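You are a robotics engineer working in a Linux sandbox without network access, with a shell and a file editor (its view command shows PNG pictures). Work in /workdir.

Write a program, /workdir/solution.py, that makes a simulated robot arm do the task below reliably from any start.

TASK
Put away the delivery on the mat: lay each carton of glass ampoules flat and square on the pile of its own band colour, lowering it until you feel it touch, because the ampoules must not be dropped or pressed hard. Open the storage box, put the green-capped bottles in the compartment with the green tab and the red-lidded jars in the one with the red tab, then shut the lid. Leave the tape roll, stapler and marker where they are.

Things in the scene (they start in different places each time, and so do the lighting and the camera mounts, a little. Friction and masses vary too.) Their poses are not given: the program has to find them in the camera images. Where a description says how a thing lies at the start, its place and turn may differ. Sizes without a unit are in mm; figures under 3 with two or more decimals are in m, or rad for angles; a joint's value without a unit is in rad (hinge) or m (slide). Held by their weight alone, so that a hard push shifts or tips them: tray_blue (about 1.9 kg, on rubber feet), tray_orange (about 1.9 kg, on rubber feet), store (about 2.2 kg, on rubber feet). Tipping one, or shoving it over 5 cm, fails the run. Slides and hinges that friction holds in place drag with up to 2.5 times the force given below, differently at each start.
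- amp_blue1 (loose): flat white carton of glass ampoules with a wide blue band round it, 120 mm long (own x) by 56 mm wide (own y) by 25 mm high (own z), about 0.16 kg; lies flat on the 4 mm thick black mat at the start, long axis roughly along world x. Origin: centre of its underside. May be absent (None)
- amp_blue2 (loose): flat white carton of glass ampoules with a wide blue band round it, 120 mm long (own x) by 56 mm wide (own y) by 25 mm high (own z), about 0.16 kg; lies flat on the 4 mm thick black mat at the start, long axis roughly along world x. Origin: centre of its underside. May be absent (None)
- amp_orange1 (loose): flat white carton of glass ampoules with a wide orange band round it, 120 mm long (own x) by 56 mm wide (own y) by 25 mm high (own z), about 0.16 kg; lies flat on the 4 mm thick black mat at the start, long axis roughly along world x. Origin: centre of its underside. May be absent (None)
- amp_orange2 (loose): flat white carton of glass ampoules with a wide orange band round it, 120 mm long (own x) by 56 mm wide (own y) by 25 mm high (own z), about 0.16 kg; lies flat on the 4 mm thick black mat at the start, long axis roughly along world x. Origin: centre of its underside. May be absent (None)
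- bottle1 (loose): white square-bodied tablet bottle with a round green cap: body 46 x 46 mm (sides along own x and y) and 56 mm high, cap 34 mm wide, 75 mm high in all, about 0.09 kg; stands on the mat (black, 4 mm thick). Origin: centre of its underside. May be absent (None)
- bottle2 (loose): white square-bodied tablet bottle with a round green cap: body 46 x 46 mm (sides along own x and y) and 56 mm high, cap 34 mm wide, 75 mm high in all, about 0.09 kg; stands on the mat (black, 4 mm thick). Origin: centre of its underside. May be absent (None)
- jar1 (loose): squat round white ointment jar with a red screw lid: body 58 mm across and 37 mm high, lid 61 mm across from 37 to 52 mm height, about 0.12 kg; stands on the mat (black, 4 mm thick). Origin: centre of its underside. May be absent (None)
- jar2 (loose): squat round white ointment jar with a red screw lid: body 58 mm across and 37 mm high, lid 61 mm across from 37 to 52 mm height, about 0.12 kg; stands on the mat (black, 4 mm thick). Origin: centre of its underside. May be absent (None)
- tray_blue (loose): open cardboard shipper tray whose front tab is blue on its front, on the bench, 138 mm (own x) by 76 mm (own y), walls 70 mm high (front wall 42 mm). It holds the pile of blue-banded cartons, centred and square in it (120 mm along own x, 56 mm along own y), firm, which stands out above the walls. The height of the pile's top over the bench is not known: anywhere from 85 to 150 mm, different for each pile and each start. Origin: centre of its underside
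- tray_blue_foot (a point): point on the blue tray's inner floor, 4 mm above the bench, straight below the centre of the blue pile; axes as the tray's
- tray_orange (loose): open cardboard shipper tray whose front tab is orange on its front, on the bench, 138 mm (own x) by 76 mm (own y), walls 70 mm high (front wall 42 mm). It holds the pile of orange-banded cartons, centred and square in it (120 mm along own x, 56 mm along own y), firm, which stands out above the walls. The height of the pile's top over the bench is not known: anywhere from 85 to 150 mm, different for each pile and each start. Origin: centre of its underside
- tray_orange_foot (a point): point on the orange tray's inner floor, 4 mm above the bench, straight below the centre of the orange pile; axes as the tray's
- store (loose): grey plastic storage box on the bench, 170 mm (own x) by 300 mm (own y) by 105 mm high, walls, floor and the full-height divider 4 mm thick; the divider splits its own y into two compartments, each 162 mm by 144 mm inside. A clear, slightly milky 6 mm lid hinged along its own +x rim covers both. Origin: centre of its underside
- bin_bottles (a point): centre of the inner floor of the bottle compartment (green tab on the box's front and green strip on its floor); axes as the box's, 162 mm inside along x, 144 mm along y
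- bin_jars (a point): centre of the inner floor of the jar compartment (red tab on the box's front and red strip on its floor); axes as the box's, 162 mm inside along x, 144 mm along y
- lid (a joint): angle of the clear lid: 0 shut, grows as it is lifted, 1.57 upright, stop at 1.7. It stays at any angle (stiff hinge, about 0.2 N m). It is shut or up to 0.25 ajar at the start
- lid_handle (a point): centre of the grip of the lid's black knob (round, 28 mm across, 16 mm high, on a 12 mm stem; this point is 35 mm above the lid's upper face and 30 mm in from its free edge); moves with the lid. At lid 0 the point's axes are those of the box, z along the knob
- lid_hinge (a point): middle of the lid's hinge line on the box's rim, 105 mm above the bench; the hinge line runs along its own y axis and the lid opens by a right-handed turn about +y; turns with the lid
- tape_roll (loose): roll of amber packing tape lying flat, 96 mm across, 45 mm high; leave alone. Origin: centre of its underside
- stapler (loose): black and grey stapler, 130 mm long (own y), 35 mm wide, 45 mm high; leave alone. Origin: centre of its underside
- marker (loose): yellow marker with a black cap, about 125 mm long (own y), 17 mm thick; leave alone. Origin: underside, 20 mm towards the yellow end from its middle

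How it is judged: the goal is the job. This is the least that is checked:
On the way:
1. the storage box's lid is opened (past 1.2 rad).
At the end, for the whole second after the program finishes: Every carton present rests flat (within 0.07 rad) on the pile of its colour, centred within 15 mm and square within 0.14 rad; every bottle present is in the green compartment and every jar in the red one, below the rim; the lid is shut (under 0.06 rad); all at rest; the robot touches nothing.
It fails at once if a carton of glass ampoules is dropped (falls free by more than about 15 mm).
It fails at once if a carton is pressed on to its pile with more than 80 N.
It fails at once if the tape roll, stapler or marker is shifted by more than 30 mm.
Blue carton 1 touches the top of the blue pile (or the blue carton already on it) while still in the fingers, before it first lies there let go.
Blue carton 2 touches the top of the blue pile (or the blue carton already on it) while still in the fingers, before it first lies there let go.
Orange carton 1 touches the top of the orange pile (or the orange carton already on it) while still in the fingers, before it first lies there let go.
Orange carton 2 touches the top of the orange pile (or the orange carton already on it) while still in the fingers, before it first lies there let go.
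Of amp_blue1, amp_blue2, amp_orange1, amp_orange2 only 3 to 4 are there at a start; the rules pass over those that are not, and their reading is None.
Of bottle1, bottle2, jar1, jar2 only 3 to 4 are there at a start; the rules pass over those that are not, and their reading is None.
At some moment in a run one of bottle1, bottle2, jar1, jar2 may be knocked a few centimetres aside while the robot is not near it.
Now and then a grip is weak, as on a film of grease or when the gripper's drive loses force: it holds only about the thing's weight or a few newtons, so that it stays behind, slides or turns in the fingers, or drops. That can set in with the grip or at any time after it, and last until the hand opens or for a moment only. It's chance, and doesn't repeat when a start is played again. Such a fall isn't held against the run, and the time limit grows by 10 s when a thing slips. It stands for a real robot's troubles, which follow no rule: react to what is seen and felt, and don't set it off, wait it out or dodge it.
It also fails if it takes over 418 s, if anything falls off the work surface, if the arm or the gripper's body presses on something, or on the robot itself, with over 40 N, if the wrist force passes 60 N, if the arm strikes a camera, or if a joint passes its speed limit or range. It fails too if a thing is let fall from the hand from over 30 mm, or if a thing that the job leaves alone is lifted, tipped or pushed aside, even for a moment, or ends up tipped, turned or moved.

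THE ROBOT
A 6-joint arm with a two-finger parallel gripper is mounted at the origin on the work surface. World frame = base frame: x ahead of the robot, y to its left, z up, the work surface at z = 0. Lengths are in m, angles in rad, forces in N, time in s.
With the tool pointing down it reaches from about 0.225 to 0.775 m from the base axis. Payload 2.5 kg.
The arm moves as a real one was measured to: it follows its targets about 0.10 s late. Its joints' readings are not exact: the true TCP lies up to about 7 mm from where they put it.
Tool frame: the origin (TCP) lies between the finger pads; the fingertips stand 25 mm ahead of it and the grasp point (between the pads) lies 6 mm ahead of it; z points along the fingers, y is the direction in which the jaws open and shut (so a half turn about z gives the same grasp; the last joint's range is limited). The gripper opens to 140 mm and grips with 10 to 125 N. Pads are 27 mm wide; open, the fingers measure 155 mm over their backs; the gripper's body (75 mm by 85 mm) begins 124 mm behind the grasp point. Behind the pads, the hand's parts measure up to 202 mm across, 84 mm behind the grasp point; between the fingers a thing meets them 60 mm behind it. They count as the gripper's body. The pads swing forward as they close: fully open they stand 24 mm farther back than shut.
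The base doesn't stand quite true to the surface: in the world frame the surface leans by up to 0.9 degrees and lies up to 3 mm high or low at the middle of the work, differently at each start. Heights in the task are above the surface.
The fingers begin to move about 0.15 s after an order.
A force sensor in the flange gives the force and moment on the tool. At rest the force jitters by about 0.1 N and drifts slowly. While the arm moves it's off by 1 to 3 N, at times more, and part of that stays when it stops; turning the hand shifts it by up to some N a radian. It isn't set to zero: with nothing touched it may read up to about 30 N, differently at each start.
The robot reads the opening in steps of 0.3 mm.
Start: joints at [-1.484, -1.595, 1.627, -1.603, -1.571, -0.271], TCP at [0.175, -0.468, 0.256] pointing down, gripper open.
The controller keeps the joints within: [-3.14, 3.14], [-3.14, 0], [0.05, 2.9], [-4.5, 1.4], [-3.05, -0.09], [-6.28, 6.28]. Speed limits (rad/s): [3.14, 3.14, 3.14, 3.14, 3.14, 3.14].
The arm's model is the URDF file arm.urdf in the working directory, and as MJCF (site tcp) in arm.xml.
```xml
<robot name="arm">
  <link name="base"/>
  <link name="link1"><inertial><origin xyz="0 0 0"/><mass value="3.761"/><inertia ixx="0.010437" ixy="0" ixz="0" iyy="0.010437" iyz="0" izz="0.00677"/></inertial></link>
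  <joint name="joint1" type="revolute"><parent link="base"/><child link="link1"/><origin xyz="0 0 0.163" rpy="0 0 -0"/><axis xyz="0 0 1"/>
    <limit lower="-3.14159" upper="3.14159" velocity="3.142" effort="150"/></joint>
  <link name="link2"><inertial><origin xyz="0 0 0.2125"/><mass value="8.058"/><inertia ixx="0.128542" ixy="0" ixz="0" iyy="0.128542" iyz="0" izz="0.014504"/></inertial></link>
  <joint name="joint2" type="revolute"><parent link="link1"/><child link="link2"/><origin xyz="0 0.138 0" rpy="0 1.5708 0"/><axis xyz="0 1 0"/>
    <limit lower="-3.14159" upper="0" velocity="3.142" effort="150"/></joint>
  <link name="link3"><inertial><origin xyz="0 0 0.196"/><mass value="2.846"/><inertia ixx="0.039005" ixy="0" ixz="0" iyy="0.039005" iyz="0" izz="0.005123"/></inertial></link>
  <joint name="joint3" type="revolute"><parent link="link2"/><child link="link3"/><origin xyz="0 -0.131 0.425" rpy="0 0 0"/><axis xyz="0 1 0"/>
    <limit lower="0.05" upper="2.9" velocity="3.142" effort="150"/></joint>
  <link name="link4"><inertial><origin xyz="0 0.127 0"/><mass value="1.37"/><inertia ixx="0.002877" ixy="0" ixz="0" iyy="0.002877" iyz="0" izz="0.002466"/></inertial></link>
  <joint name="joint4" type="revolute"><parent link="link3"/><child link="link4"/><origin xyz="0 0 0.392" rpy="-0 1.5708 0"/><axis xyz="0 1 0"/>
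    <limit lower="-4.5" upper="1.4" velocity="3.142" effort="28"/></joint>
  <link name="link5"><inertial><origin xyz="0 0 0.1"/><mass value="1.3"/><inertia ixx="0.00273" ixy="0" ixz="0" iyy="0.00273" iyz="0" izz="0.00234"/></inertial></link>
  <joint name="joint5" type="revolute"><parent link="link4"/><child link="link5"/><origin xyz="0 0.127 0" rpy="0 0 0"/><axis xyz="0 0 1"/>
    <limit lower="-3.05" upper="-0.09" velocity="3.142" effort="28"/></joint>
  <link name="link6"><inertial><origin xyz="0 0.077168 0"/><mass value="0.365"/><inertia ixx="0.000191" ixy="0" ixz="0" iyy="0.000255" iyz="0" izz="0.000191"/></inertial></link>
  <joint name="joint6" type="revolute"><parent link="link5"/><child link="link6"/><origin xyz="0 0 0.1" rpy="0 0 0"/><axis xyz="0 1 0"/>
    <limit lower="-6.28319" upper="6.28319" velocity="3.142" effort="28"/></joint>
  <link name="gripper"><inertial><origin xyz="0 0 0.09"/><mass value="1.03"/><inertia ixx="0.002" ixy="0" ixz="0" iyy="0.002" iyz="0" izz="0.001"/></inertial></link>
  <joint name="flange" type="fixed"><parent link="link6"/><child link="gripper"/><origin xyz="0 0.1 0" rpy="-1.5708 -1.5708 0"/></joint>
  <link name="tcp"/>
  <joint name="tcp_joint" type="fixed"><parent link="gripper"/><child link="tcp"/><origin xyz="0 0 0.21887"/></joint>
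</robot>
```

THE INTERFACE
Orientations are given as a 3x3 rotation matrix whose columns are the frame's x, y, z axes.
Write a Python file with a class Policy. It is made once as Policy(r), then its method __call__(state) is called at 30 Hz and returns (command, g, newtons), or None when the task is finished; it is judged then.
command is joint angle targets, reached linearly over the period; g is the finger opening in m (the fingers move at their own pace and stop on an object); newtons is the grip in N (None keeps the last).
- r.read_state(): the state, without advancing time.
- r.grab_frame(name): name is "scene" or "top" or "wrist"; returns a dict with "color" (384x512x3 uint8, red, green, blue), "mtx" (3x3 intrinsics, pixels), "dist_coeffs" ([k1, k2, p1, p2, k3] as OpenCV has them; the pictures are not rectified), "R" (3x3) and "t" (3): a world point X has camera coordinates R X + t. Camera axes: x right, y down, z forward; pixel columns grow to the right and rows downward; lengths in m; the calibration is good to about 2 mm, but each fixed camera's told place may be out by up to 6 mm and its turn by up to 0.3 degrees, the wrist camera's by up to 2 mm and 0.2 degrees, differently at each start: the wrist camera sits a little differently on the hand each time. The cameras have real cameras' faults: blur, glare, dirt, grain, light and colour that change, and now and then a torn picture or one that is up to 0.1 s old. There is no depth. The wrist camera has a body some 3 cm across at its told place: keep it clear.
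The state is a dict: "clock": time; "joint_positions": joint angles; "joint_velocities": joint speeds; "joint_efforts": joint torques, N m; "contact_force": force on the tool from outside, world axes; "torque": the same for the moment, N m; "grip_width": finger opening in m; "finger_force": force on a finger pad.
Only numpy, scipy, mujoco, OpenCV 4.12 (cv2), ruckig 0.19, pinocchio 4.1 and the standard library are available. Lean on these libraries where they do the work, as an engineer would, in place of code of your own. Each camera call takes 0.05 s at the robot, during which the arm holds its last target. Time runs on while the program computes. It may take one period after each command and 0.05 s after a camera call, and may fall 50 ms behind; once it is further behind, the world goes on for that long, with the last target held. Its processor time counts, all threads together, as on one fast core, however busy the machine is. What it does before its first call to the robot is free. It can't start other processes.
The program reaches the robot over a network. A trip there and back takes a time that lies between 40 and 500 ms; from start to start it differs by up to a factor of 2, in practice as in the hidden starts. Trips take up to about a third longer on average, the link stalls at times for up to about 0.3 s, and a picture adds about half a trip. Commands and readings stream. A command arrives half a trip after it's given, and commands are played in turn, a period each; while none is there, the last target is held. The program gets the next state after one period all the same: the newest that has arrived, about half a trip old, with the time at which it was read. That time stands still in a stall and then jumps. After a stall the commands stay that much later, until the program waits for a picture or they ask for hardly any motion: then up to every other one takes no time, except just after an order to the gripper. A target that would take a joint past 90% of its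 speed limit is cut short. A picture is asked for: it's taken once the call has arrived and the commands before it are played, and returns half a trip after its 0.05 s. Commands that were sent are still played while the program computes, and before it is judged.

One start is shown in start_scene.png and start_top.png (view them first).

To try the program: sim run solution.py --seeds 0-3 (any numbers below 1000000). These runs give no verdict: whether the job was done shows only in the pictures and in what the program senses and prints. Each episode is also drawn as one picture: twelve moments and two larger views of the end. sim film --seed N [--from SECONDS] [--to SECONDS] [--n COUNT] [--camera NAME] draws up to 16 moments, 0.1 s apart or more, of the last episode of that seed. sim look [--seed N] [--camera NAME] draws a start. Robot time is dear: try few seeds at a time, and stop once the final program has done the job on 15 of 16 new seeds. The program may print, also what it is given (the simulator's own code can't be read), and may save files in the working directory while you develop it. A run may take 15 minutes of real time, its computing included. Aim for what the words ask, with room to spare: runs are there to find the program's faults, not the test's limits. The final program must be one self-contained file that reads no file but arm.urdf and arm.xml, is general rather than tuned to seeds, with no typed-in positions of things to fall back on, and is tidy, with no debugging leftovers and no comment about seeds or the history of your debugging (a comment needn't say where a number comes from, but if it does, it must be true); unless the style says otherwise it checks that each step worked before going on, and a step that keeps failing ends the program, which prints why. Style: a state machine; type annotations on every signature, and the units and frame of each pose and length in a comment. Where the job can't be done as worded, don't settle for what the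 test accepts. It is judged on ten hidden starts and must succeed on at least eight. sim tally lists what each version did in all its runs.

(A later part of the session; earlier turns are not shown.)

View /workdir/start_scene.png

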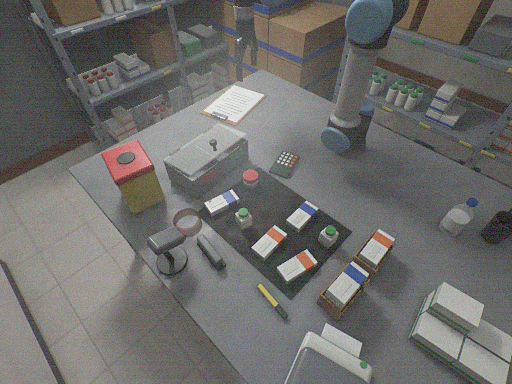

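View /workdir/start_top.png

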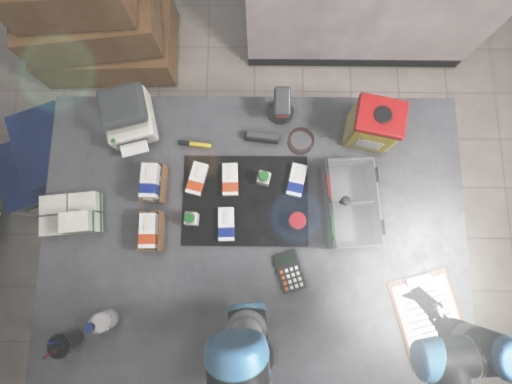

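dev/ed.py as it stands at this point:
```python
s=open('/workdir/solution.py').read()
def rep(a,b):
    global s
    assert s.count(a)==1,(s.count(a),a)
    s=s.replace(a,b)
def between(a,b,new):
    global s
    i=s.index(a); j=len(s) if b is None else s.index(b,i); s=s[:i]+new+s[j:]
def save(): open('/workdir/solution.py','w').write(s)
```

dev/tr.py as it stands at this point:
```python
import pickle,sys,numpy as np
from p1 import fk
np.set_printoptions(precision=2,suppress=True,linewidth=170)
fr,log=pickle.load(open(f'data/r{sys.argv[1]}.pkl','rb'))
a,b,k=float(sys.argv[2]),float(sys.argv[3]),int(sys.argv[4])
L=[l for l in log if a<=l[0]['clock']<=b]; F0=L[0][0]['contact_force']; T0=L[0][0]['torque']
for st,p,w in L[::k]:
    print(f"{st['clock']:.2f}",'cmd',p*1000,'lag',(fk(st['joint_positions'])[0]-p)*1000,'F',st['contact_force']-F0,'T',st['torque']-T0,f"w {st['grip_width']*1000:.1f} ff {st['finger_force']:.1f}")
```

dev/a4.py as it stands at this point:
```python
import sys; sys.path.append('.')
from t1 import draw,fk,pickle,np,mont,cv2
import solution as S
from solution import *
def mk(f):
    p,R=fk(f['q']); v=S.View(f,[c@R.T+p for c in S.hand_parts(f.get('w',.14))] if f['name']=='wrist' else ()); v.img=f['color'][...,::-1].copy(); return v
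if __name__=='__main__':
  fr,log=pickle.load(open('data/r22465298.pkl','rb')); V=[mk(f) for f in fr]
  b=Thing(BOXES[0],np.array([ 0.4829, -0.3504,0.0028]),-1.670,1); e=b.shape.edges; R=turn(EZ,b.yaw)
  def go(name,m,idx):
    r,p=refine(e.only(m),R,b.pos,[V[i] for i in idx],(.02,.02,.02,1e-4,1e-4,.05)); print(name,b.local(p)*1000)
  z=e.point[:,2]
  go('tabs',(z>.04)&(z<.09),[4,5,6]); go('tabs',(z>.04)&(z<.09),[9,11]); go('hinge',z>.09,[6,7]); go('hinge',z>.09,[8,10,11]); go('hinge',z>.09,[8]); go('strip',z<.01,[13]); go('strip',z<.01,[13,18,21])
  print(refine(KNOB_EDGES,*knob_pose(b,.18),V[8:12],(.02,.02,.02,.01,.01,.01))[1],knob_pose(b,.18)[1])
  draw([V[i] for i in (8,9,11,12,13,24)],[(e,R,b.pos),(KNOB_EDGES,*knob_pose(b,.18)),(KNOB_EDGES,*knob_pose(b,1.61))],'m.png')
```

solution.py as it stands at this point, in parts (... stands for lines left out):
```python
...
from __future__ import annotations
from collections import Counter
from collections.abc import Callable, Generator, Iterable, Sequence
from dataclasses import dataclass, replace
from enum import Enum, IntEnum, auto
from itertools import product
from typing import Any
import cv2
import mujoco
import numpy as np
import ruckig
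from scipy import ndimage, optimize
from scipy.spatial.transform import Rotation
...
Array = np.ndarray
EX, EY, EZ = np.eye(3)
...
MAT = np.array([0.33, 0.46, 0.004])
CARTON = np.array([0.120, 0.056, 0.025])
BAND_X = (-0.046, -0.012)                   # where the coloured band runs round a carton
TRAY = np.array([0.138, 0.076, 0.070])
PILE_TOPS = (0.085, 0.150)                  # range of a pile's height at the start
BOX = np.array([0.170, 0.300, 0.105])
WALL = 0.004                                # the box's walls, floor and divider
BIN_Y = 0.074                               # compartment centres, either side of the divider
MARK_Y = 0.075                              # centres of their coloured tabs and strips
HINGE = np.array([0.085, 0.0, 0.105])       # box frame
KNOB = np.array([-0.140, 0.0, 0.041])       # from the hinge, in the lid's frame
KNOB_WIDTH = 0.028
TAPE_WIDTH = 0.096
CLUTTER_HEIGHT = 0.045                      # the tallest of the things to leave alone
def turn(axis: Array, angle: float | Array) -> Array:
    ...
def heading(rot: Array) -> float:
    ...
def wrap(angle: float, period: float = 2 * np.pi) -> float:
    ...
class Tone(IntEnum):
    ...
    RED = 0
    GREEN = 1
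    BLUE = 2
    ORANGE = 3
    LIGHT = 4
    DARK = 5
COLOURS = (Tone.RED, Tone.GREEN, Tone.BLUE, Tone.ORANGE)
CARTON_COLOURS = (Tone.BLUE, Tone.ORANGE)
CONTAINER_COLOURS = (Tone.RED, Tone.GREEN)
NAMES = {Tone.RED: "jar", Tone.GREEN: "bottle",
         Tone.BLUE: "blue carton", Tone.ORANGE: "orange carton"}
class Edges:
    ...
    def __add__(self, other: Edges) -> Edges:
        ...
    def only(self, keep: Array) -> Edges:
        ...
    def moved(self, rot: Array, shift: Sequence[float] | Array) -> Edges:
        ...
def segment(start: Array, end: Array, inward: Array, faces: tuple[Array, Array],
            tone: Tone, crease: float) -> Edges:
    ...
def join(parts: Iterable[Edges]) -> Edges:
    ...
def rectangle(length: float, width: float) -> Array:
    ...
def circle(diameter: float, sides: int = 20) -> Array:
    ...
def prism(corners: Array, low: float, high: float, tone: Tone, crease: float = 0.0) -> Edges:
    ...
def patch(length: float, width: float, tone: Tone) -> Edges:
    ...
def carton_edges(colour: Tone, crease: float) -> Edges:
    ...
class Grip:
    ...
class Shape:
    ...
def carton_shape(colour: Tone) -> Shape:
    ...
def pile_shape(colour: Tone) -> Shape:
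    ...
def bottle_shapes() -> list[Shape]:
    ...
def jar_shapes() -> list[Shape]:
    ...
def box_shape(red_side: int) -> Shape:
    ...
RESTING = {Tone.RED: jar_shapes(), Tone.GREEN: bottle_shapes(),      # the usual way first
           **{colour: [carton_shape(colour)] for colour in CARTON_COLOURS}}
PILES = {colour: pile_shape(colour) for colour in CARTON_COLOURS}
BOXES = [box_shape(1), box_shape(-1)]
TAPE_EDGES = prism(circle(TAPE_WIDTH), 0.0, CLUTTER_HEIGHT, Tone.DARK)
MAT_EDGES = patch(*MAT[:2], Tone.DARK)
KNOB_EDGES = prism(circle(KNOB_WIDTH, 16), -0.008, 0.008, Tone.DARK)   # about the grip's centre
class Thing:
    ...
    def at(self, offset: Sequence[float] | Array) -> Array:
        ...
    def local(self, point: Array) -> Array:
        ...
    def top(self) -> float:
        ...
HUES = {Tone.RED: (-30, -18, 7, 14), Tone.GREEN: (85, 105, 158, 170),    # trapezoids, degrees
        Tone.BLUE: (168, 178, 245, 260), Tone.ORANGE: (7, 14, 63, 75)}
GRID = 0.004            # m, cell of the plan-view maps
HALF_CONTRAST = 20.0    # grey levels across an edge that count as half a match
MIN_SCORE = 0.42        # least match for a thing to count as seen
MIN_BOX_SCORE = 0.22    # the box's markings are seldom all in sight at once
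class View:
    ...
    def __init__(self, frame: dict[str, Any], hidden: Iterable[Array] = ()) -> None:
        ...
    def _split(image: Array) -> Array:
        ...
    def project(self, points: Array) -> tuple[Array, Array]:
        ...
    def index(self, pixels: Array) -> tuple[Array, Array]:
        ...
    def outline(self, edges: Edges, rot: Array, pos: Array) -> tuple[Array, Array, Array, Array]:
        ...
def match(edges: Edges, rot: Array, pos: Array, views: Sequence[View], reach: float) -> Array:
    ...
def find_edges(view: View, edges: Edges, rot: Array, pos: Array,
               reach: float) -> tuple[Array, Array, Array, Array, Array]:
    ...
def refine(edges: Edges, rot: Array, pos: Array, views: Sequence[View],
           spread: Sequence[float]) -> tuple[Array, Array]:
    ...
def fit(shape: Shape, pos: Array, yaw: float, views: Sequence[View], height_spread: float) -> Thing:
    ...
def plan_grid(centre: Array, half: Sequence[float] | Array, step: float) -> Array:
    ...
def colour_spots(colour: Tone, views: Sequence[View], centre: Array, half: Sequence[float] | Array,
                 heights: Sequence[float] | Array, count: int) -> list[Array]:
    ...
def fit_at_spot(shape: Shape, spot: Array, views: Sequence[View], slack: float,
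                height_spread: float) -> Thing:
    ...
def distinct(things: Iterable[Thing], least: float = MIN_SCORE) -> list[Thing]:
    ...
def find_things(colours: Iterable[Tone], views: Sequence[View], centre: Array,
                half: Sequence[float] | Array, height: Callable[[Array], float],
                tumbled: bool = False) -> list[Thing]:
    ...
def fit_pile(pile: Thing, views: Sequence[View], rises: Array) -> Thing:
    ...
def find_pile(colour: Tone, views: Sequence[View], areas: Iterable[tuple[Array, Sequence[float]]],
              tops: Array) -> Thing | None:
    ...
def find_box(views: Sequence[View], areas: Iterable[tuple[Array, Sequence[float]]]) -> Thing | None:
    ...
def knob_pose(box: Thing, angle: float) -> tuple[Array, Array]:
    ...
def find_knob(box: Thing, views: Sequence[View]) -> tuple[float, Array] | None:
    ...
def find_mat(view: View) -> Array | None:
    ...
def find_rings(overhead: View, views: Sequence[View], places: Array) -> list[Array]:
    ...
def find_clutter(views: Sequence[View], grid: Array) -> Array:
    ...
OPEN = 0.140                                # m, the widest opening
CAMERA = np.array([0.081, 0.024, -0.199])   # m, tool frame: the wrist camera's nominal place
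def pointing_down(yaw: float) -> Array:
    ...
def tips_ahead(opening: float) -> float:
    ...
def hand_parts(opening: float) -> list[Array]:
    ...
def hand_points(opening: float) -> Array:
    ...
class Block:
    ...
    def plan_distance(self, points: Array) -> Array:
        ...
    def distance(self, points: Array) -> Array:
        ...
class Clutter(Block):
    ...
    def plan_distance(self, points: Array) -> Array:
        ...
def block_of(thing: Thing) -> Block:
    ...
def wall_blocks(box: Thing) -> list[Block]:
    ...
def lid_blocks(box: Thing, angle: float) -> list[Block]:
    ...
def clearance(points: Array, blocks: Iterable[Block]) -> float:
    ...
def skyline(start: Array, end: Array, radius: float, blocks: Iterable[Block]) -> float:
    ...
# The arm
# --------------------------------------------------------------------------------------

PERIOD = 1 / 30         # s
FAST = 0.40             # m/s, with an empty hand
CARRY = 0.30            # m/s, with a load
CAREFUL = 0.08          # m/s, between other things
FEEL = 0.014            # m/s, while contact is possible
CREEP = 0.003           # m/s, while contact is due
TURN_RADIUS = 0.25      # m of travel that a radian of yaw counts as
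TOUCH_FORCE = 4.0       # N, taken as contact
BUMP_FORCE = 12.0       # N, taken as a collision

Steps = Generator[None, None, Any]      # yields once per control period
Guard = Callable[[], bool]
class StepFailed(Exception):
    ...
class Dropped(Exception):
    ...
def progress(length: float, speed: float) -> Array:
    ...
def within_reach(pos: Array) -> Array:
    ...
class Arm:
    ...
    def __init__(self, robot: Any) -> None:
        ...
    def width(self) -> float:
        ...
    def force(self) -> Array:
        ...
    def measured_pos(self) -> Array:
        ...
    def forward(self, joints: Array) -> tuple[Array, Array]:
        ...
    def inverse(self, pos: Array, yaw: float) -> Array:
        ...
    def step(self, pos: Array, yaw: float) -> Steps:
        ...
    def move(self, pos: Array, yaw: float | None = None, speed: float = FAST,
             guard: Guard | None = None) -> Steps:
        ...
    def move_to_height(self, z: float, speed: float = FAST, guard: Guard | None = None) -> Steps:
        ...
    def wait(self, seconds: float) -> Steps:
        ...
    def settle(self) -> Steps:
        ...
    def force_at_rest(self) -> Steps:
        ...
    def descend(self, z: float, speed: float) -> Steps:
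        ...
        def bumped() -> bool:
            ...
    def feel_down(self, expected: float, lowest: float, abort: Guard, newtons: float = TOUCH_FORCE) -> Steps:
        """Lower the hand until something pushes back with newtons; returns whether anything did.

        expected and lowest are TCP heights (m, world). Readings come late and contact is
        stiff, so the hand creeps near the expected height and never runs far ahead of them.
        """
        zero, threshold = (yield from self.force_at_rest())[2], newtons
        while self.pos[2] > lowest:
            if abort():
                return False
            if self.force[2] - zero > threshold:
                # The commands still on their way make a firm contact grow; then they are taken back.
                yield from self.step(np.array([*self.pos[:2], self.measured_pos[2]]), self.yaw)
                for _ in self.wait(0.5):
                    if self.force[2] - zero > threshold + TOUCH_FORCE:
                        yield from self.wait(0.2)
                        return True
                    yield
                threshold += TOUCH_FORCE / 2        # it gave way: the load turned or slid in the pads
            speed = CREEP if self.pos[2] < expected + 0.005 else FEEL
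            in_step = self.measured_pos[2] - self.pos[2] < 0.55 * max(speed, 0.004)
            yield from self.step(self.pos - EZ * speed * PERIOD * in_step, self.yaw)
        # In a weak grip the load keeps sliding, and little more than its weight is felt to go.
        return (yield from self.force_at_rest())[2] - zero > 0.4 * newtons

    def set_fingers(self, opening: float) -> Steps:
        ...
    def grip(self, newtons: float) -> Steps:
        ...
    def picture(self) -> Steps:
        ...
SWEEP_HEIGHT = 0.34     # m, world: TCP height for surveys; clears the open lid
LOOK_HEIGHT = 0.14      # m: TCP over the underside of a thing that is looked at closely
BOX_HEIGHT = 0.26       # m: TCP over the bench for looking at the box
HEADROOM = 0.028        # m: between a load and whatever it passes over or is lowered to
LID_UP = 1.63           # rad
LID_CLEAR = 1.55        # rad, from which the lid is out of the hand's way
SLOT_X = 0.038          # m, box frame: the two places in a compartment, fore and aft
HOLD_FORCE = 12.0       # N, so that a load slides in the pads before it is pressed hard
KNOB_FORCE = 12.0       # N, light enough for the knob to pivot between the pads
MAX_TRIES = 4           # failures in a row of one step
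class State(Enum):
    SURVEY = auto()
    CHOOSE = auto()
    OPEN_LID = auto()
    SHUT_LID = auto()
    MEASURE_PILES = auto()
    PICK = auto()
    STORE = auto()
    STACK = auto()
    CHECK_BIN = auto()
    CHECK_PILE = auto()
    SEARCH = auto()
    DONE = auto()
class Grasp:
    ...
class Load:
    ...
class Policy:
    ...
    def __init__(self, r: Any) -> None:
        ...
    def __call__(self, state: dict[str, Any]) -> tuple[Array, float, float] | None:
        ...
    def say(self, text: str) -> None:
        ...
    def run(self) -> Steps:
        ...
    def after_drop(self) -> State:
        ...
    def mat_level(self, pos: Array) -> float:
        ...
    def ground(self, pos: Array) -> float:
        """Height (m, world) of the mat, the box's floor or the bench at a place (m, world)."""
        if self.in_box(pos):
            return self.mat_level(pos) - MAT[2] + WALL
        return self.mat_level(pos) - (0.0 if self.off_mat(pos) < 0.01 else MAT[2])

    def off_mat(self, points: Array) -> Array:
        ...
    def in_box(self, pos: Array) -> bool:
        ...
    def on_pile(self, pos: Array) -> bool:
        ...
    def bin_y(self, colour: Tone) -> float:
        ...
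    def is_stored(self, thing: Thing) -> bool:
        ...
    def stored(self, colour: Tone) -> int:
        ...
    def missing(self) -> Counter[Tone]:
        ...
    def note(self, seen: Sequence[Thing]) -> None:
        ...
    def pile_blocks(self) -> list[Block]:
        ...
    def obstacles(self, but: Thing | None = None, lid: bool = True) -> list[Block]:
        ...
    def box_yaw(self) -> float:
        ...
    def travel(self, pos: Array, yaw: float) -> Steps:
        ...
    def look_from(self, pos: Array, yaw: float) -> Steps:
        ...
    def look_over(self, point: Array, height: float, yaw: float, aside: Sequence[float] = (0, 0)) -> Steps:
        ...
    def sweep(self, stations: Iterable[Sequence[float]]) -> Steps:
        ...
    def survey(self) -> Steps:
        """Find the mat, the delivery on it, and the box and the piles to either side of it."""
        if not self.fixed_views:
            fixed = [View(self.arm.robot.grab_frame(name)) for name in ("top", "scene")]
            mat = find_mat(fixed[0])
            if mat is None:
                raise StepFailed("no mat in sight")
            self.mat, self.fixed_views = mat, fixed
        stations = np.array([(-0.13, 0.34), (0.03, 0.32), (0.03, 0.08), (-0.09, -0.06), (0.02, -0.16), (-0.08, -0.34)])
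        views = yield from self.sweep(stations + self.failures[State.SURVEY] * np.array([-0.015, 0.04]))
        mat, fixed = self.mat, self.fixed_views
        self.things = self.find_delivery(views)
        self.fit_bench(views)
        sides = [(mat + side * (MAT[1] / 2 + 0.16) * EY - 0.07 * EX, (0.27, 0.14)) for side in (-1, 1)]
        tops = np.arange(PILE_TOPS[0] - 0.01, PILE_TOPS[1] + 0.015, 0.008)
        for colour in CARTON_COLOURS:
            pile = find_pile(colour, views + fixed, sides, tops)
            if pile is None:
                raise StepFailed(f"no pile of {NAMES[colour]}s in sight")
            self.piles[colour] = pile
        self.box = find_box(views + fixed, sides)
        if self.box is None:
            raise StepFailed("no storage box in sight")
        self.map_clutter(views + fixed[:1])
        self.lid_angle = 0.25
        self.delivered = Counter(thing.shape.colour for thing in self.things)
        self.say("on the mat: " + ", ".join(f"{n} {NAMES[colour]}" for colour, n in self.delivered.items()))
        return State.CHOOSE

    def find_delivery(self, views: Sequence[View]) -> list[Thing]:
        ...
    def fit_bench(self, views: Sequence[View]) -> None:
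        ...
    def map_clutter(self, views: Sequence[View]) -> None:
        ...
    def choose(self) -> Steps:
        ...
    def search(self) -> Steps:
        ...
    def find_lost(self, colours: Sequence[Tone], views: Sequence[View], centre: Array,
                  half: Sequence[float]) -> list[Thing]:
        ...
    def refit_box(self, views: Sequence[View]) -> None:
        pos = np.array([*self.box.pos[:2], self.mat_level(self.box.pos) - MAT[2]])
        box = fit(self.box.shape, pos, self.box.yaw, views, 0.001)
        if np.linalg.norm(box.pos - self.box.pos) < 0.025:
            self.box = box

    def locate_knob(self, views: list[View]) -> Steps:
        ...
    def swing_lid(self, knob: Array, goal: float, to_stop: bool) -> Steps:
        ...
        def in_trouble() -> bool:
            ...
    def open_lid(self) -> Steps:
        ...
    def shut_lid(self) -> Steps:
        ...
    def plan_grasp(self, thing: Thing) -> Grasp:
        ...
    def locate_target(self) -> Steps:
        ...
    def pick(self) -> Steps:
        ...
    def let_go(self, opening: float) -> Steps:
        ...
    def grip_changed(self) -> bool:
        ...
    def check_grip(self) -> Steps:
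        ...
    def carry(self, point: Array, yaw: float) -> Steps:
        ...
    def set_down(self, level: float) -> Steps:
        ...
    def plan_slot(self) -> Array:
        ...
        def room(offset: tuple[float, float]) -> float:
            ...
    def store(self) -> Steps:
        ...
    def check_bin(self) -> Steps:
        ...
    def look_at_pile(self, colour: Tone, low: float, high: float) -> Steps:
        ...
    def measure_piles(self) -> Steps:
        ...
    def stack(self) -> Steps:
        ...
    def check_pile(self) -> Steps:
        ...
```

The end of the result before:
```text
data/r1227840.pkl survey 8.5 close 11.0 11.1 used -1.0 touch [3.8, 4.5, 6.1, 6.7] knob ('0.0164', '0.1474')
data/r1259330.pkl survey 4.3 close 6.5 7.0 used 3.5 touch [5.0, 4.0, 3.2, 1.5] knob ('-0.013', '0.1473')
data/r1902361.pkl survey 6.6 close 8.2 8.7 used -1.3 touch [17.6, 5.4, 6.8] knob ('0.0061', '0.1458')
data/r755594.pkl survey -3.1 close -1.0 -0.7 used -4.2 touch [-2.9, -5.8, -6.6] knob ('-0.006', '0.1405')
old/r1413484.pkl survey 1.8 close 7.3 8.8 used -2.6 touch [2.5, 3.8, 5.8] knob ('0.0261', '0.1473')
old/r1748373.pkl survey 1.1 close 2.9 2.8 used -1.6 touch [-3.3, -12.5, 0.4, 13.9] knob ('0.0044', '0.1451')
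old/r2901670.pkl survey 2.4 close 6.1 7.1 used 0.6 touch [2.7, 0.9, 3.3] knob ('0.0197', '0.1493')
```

```bash
cd /workdir; cat > dev/e8.py <<'E'
from ed import *
rep("FEEL = 0.014 ","FEEL = 0.005 ")
rep("in_step = self.measured_pos[2] - self.pos[2] < 0.55 * max(speed, 0.004)","in_step = self.measured_pos[2] - self.pos[2] < 0.0023")
rep("            return self.mat_level(pos) - MAT[2] + WALL\n","            return float(self.box.pos[2] + WALL + self.slope @ (pos - self.box.pos))\n")
rep("""        pos = np.array([*self.box.pos[:2], self.mat_level(self.box.pos) - MAT[2]])
        box = fit(self.box.shape, pos, self.box.yaw, views, 0.001)
""","""        box = fit(self.box.shape, self.box.pos, self.box.yaw, views, 0.0002)
""")
rep("""        self.box = find_box(views + fixed, sides)
        if self.box is None:
            raise StepFailed("no storage box in sight")
""","""        box = find_box(views + fixed, sides)
        if box is None:
            raise StepFailed("no storage box in sight")
        level = (box.pos[2] + self.mat_level(box.pos) - MAT[2]) / 2     # two estimates, about as good
        self.box = replace(box, pos=np.array([*box.pos[:2], level]))
""")
save()
E
cd dev; python e8.py; cd ..; cat > dev/inject.py <<'E'

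_Q=Policy; _TILT=[0.0]; _pd=pointing_down
def pointing_down(yaw): return turn(EY,_TILT[0])@_pd(yaw)
class Policy(_Q):
    done=()
    def once(s,k):
        if k in s.done: return False
        s.done+=(k,); s.say('INJECT '+k); return True
    def lay(s):
        a=s.arm; spot=np.array([.32,.12,0]); sh=s.load.shape
        yield from s.carry(spot,np.pi); yield from a.move_to_height(.13)
        for t in np.linspace(0,1.1 if sh.colour is Tone.RED else .8,70): _TILT[0]=t; yield from a.step(a.pos,a.yaw)
        yield from a.move_to_height(.085,.05); yield from a.feel_down(.0,.02,lambda:False)
        yield from a.set_fingers(.1); yield from a.move_to_height(.16,.1)
        for t in np.linspace(_TILT[0],0,60): _TILT[0]=t; yield from a.step(a.pos,a.yaw)
        s.load=None; s.target=Thing(sh,spot+[.03,0,s.ground(spot)],0.,0.); raise Dropped
    def store(s):
        c=s.load.shape.colour
        left=[t for t in s.things if t.shape.colour in CONTAINER_COLOURS and not s.is_stored(t)]
        if not left and s.once('lay'): yield from s.lay()
        if left and s.once('wrongbin'):
            y=-s.bin_y(c); p=s.box.at([.015,y+.005,0]); p[2]=s.ground(p)
            yield from s.carry(s.box.at([-.165,y,0]),s.box_yaw); yield from s.carry(p,s.box_yaw); yield from s.set_down(p[2]); yield from s.let_go(s.arm.width+.012)
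            return State.CHECK_BIN
        return (yield from super().store())
    def stack(s):
        c=s.load.shape.colour
        if s.once('crooked'):
            b=s.bases[c]; s.bases[c]=replace(b,pos=b.pos+[.014,.006,0],yaw=b.yaw+.15)
            try: return (yield from super().stack())
            finally: s.bases[c]=b
        return (yield from super().stack())
E
mv data/r* old/; cat solution.py dev/hook.py dev/inject.py > inj.py; sim run inj.py --seeds 15,16; for f in data/r*.txt; do echo; grep -A14 INJECT $f; done
```

```text
seed 15: stopped at 160.63 s: the force at the wrist passed 60 N (160.63 s, 4.87 s of it while the program computed)
  peaks (forces smoothed over 0.04 s; joint_speed as a share of its limit): {'wrist_N': 69.86, 'joint_speed': 0.63}
  printed:
    id 755594
      13.8 s  on the mat: 2 blue carton, 1 orange carton, 2 jar, 1 bottle
      37.0 s  lid open at 1.62 rad
      43.5 s  PICK failed: the jar has moved
      51.6 s  INJECT wrongbin
      67.8 s  jar stored
      78.5 s  the jar slipped out of the fingers
     111.7 s  jar stored
     121.8 s  INJECT lay
seed 16: stopped at 418.01 s: out of time (418.01 s, 4.74 s of it while the program computed)
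  peaks (forces smoothed over 0.04 s; joint_speed as a share of its limit): {'wrist_N': 43.32, 'joint_speed': 0.58}
  printed:
    id 1227840
      13.5 s  on the mat: 1 blue carton, 2 orange carton, 2 jar, 2 bottle
      37.5 s  lid open at 1.62 rad
      48.9 s  INJECT wrongbin
      64.8 s  jar stored
      89.0 s  bottle stored
seed 15 drawn, picture: /workdir/pics/film_18_15.png
seed 16 drawn, picture: /workdir/pics/film_18_16.png
2 run

  48.9 == INJECT wrongbin
  60.4      feel True above expected 0.5 peak 14.0 end [-0.147   2.6586 11.1918]
  63.2      find_things #18 cpu0.01 
  64.8      find_things #19 cpu0.05 RED[2] [ 0.522  -0.345   0.0073] 0.064 s0.47
  64.8 == jar stored
  68.8      find_things #21 cpu0.10 RED[0] [0.463  0.1803 0.0071] 0.000 s0.80 | ORANGE[0] [0.6418 0.0674 0.0085] 0.029 s0.79 | GREEN[0] [0.4611 0.0647 0.006 ] -0.176 s0.78 | GREEN[0] [0.5727 0.1767 0.0047] -0.162 s0.68 | BLUE[0] [ 0.6202 -0.0293  0.0049] -0.000 s0.50
  73.9      picked Grasp(pos=array([0.4611, 0.0647, 0.0613]), yaw=1.3943926448584136, opening=0.07, width=0.046, room=0.012) w 0.045563
  73.9      slot [-0.038  -0.074   0.0043]
  86.4      feel True above expected -1.6 peak 22.6 end [-2.8767  3.5672 14.8689]
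  89.0      find_things #22 cpu0.03 GREEN[0] [ 0.3641 -0.3806  0.0067] 0.111 s0.79
  89.0 == bottle stored
  93.5      find_things #24 cpu0.06 GREEN[0] [0.5677 0.1781 0.0061] -0.167 s0.77 | RED[0] [0.4594 0.1823 0.0058] 0.000 s0.75 | ORANGE[0] [0.6383 0.0681 0.006 ] 0.026 s0.57
  98.5      picked Grasp(pos=array([0.5677, 0.1781, 0.0615]), yaw=1.4033694672911325, opening=0.07, width=0.046, room=0.012) w 0.045846
  98.5      slot [ 0.038  -0.074   0.0039]

  51.6 == INJECT wrongbin
  63.4      feel True above expected 0.9 peak 12.6 end [-1.4017  2.2373 12.6135]
  66.3      find_things #20 cpu0.00 
  67.8      find_things #21 cpu0.09 RED[2] [ 0.5495 -0.3955  0.0021] -0.027 s0.53
  67.8 == jar stored
  72.2      find_things #23 cpu0.10 ORANGE[0] [0.4631 0.097  0.0046] 0.175 s0.79 | RED[0] [ 0.4261 -0.0067  0.0039] 0.000 s0.67
  77.0      picked Grasp(pos=array([ 0.4261, -0.0067,  0.0596]), yaw=0.7853983203116495, opening=0.08499999999999999, width=0.061, room=0.012) w 0.059996
  77.0      slot [0.038 0.074 0.005]
  78.5 == the jar slipped out of the fingers
  82.6      find_things #25 cpu0.11 ORANGE[0] [0.4633 0.097  0.0047] 0.177 s0.75 | RED[0] [ 0.4253 -0.006   0.004 ] 0.000 s0.67
  86.8      find_things #27 cpu0.47 RED[0] [ 0.4256 -0.0057  0.004 ] 0.000 s0.79
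  86.8      find_things #27 cpu0.45 RED[0] [ 0.4264 -0.0057  0.0124] -0.000 s0.79
  93.8      picked Grasp(pos=array([ 0.4256, -0.0057,  0.0597]), yaw=0.785398277913588, opening=0.08499999999999999, width=0.061, room=0.012) w 0.060279
  93.8      slot [0.038 0.074 0.005]
 106.9      feel True above expected -2.9 peak 12.1 end [-2.2405  2.1822 10.9084]
--
 121.8 == INJECT lay
 135.8      feel True above expected 59.6 peak 28.3 end [ 5.9696  0.0075 28.2895]
 144.4      find_things #33 cpu0.06 ORANGE[0] [0.4628 0.0979 0.007 ] 0.178 s0.76
 148.4      find_things #35 cpu0.13 GREEN[1] [ 0.3481  0.1216 -0.0017] 0.005 s0.70
 148.4      find_things #35 cpu0.13 GREEN[1] [0.3496 0.1207 0.0218] -0.009 s0.56
 154.6      picked Grasp(pos=array([0.3401, 0.1215, 0.0357]), yaw=0.0047458575114665, opening=0.07, width=0.046, room=0.012) w 0.045563
 154.6      slot [-0.016  -0.074   0.0029]
```

```bash
cd /workdir; python dev/tr.py 1227840 101 116 10;python dev/tr.py 1227840 300 302 10; cat > dev/a8.py <<'E'
from a4 import *
import sys
fr,_=pickle.load(open('data/r755594.pkl','rb')); V=[mk(fr[i]) for i in (19,20)]
draw(V,[(RESTING[0][2].edges,turn(EZ,-.027),np.array([ 0.5495,-0.3955,0.0021]))],'m1.png')
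fr,_=pickle.load(open('data/r1227840.pkl','rb')); V=[mk(fr[i]) for i in (17,18)]
draw(V,[(RESTING[0][2].edges,turn(EZ,.064),np.array([ 0.522,-0.345,0.0073]))],'m2.png')
fr,_=pickle.load(open('data/r755594.pkl','rb')); V=[mk(fr[i]) for i in (31,32,34)]
draw(V,[(RESTING[1][1].edges,turn(EZ,.005),np.array([0.3481,0.1216,-0.0017]))],'m3.png')
cv2.imwrite('m.png',np.vstack([cv2.imread(f'm{i}.png') for i in (1,2,3)]))
E
python dev/a8.py
```

View /workdir/m.png

```text
101.02 cmd [ 379.67 -185.02  141.9 ] lag [50.66 97.31  0.01] F [0. 0. 0.] T [0. 0. 0.] w 45.8 ff 12.4
101.35 cmd [ 355.89 -230.93  141.9 ] lag [28.97 55.38  0.  ] F [ 2.17 -0.94 -0.77] T [-0.07  0.02 -0.01] w 45.8 ff 12.4
101.67 cmd [ 355.51 -231.66  151.63] lag [ 1.53  2.99 -9.81] F [-0.2  -1.55  0.02] T [-0.13  0.09 -0.01] w 45.8 ff 12.4
102.02 cmd [ 355.51 -231.66  190.88] lag [ -0.17   0.18 -41.62] F [ 0.67  0.24 -1.19] T [ 0.02  0.04 -0.01] w 45.8 ff 12.4
102.34 cmd [ 355.83 -238.15  192.76] lag [-0.24  6.4  -5.8 ] F [ 0.55 -0.88  0.43] T [-0.    0.05 -0.03] w 45.8 ff 12.4
102.67 cmd [ 359.52 -313.23  192.76] lag [-3.84 78.28 -0.05] F [0.66 0.23 0.83] T [ 0.15  0.01 -0.01] w 45.8 ff 12.4
103.01 cmd [ 364.13 -407.19  192.76] lag [ -5.16 109.65   0.18] F [ 0.81 -0.02 -0.36] T [ 0.05  0.02 -0.01] w 45.8 ff 12.4
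103.34 cmd [ 365.47 -434.41  192.76] lag [-1.91 40.57  0.02] F [ 0.31 -1.01  0.28] T [-0.16  0.01 -0.02] w 45.8 ff 12.4
103.68 cmd [ 365.47 -434.41  171.55] lag [-0.1   0.41 21.  ] F [ 0.51 -0.2   0.29] T [-0.05  0.01 -0.01] w 45.8 ff 12.4
104.00 cmd [ 365.47 -434.41  131.75] lag [ 0.05 -0.11 45.93] F [-0.82 -1.06  0.5 ] T [-0.01  0.06 -0.03] w 45.8 ff 12.4
104.35 cmd [ 365.47 -434.41   93.09] lag [ 0.01  0.01 42.99] F [-0.48 -1.43  1.17] T [-0.03  0.04 -0.03] w 45.8 ff 12.4
104.66 cmd [ 365.47 -434.41   86.67] lag [ 0.29 -1.57 15.18] F [-4.73 -0.61 30.89] T [0.23 1.7  0.07] w 45.8 ff 16.5
105.01 cmd [ 365.47 -434.41   86.67] lag [ 0.38 -2.4   3.56] F [-6.65  1.46 43.29] T [0.8  2.54 0.12] w 45.8 ff 23.1
105.35 cmd [ 365.47 -434.41   86.67] lag [ 0.38 -2.41  3.57] F [-7.01  1.29 42.97] T [0.79 2.54 0.11] w 45.8 ff 23.1
105.68 cmd [ 365.47 -434.41   86.67] lag [ 0.37 -2.41  3.57] F [-6.58  1.3  43.06] T [0.78 2.54 0.11] w 45.8 ff 23.1
106.01 cmd [ 365.47 -434.41   86.67] lag [ 0.38 -2.4   3.57] F [-6.63  1.62 43.05] T [0.78 2.55 0.12] w 45.8 ff 23.1
106.35 cmd [ 365.47 -434.41   86.67] lag [ 0.38 -2.41  3.56] F [-6.74  1.58 42.78] T [0.78 2.55 0.11] w 45.8 ff 23.1
106.65 cmd [ 365.47 -434.41   86.67] lag [ 0.39 -2.4   3.56] F [-6.9   1.53 42.88] T [0.78 2.55 0.11] w 45.8 ff 23.1
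107.01 cmd [ 365.47 -434.41   86.67] lag [ 0.38 -2.4   3.57] F [-6.91  1.42 43.03] T [0.79 2.55 0.11] w 45.8 ff 23.1
107.34 cmd [ 365.47 -434.41   86.67] lag [ 0.38 -2.4   3.56] F [-6.84  1.43 42.73] T [0.78 2.56 0.11] w 45.8 ff 23.1
107.67 cmd [ 365.47 -434.41   86.67] lag [ 0.38 -2.4   3.55] F [-6.78  1.24 43.24] T [0.78 2.54 0.11] w 45.8 ff 23.1
108.02 cmd [ 365.47 -434.41   86.67] lag [ 0.37 -2.39  3.55] F [-6.6   1.24 42.98] T [0.78 2.55 0.11] w 45.8 ff 23.1
108.35 cmd [ 365.47 -434.41   86.67] lag [ 0.38 -2.4   3.55] F [-6.53  1.17 43.02] T [0.78 2.55 0.1 ] w 45.8 ff 23.1
108.67 cmd [ 365.47 -434.41   86.67] lag [ 0.38 -2.4   3.57] F [-6.66  1.47 43.03] T [0.78 2.55 0.11] w 45.8 ff 23.1
109.01 cmd [ 365.47 -434.41   86.67] lag [ 0.38 -2.4   3.55] F [-6.74  1.32 43.15] T [0.78 2.55 0.11] w 45.8 ff 23.1
109.35 cmd [ 365.47 -434.41   86.67] lag [ 0.38 -2.41  3.56] F [-6.71  1.79 42.97] T [0.78 2.55 0.1 ] w 45.8 ff 23.1
109.65 cmd [ 365.47 -434.41   86.67] lag [ 0.37 -2.4   3.55] F [-6.75  1.44 42.98] T [0.78 2.55 0.11] w 45.8 ff 23.1
110.02 cmd [ 365.47 -434.41   86.67] lag [ 0.38 -2.4   3.57] F [-6.76  1.33 42.91] T [0.78 2.55 0.11] w 45.8 ff 23.1
110.32 cmd [ 365.47 -434.41   86.67] lag [ 0.38 -2.39  3.55] F [-6.52  1.32 43.02] T [0.78 2.55 0.11] w 45.8 ff 23.1
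110.67 cmd [ 365.47 -434.41   86.67] lag [ 0.38 -2.4   3.57] F [-6.88  1.18 42.99] T [0.78 2.55 0.11] w 45.8 ff 23.1
111.01 cmd [ 365.47 -434.41   86.67] lag [ 0.38 -2.41  3.57] F [-6.75  1.43 42.84] T [0.78 2.55 0.11] w 45.8 ff 23.1
111.35 cmd [ 365.47 -434.41   86.67] lag [ 0.38 -2.39  3.55] F [-6.51  1.33 43.23] T [0.78 2.54 0.1 ] w 45.8 ff 23.1
111.67 cmd [ 365.47 -434.41   86.67] lag [ 0.37 -2.4   3.56] F [-6.63  1.23 43.31] T [0.78 2.55 0.11] w 45.8 ff 23.1
112.02 cmd [ 365.47 -434.41   86.67] lag [ 0.38 -2.4   3.57] F [-6.67  1.42 43.02] T [0.78 2.54 0.11] w 45.8 ff 23.1
112.34 cmd [ 365.47 -434.41   86.67] lag [ 0.38 -2.4   3.57] F [-6.89  1.49 43.11] T [0.77 2.55 0.11] w 45.8 ff 23.1
112.64 cmd [ 365.47 -434.41   86.67] lag [ 0.37 -2.4   3.56] F [-6.8   1.47 43.18] T [0.79 2.55 0.11] w 45.8 ff 23.1
113.02 cmd [ 365.47 -434.41   86.67] lag [ 0.38 -2.4   3.56] F [-6.98  1.48 43.19] T [0.78 2.55 0.11] w 45.8 ff 23.1
113.33 cmd [ 365.47 -434.41   86.67] lag [ 0.38 -2.4   3.57] F [-6.87  1.31 42.91] T [0.79 2.55 0.1 ] w 45.8 ff 23.1
113.68 cmd [ 365.47 -434.41   86.67] lag [ 0.38 -2.4   3.56] F [-6.46  1.5  43.36] T [0.78 2.55 0.11] w 45.8 ff 23.1
114.01 cmd [ 365.47 -434.41   86.67] lag [ 0.37 -2.4   3.55] F [-6.66  1.36 43.24] T [0.78 2.55 0.1 ] w 45.8 ff 23.1
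114.35 cmd [ 365.47 -434.41   86.67] lag [ 0.38 -2.4   3.57] F [-7.01  1.72 43.  ] T [0.78 2.55 0.1 ] w 45.8 ff 23.1
114.68 cmd [ 365.47 -434.41   86.67] lag [ 0.39 -2.4   3.57] F [-7.19  1.4  43.15] T [0.79 2.55 0.11] w 45.8 ff 23.1
115.01 cmd [ 365.47 -434.41   86.67] lag [ 0.39 -2.39  3.56] F [-7.01  1.43 43.17] T [0.78 2.54 0.11] w 45.8 ff 23.1
115.35 cmd [ 365.47 -434.41   86.67] lag [ 0.38 -2.4   3.57] F [-6.52  1.52 43.28] T [0.78 2.55 0.11] w 45.8 ff 23.1
115.68 cmd [ 365.47 -434.41   86.67] lag [ 0.37 -2.41  3.57] F [-6.8   1.27 43.47] T [0.79 2.54 0.11] w 45.8 ff 23.1
116.00 cmd [ 365.47 -434.41   86.67] lag [ 0.38 -2.4   3.57] F [-7.05  1.33 43.22] T [0.78 2.55 0.11] w 45.8 ff 23.1
300.02 cmd [ 365.47 -434.41   86.67] lag [ 0.38 -2.41  3.57] F [0. 0. 0.] T [0. 0. 0.] w 45.8 ff 23.1
300.38 cmd [ 365.47 -434.41   86.67] lag [ 0.38 -2.4   3.57] F [0.11 0.17 0.24] T [-0.   -0.    0.01] w 45.8 ff 23.1
300.70 cmd [ 365.47 -434.41   86.67] lag [ 0.38 -2.4   3.57] F [-0.    0.2   0.12] T [ 0. -0.  0.] w 45.8 ff 23.1
301.04 cmd [ 365.47 -434.41   86.67] lag [ 0.38 -2.39  3.55] F [-0.23  0.12  0.19] T [ 0.01 -0.01  0.01] w 45.8 ff 23.1
301.37 cmd [ 365.47 -434.41   86.67] lag [ 0.38 -2.4   3.56] F [-0.03  0.21  0.19] T [-0.   -0.01  0.01] w 45.8 ff 23.1
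301.72 cmd [ 365.47 -434.41   86.67] lag [ 0.38 -2.4   3.58] F [-0.15 -0.11  0.47] T [0.   0.   0.01] w 45.8 ff 23.1
Traceback (most recent call last):
  File "/workdir/dev/a8.py", line 7, in <module>
    fr,_=pickle.load(open('data/r755594.pkl','rb')); V=[mk(fr[i]) for i in (31,32,34)]
                                                           ~~^^^
IndexError: list index out of range
```

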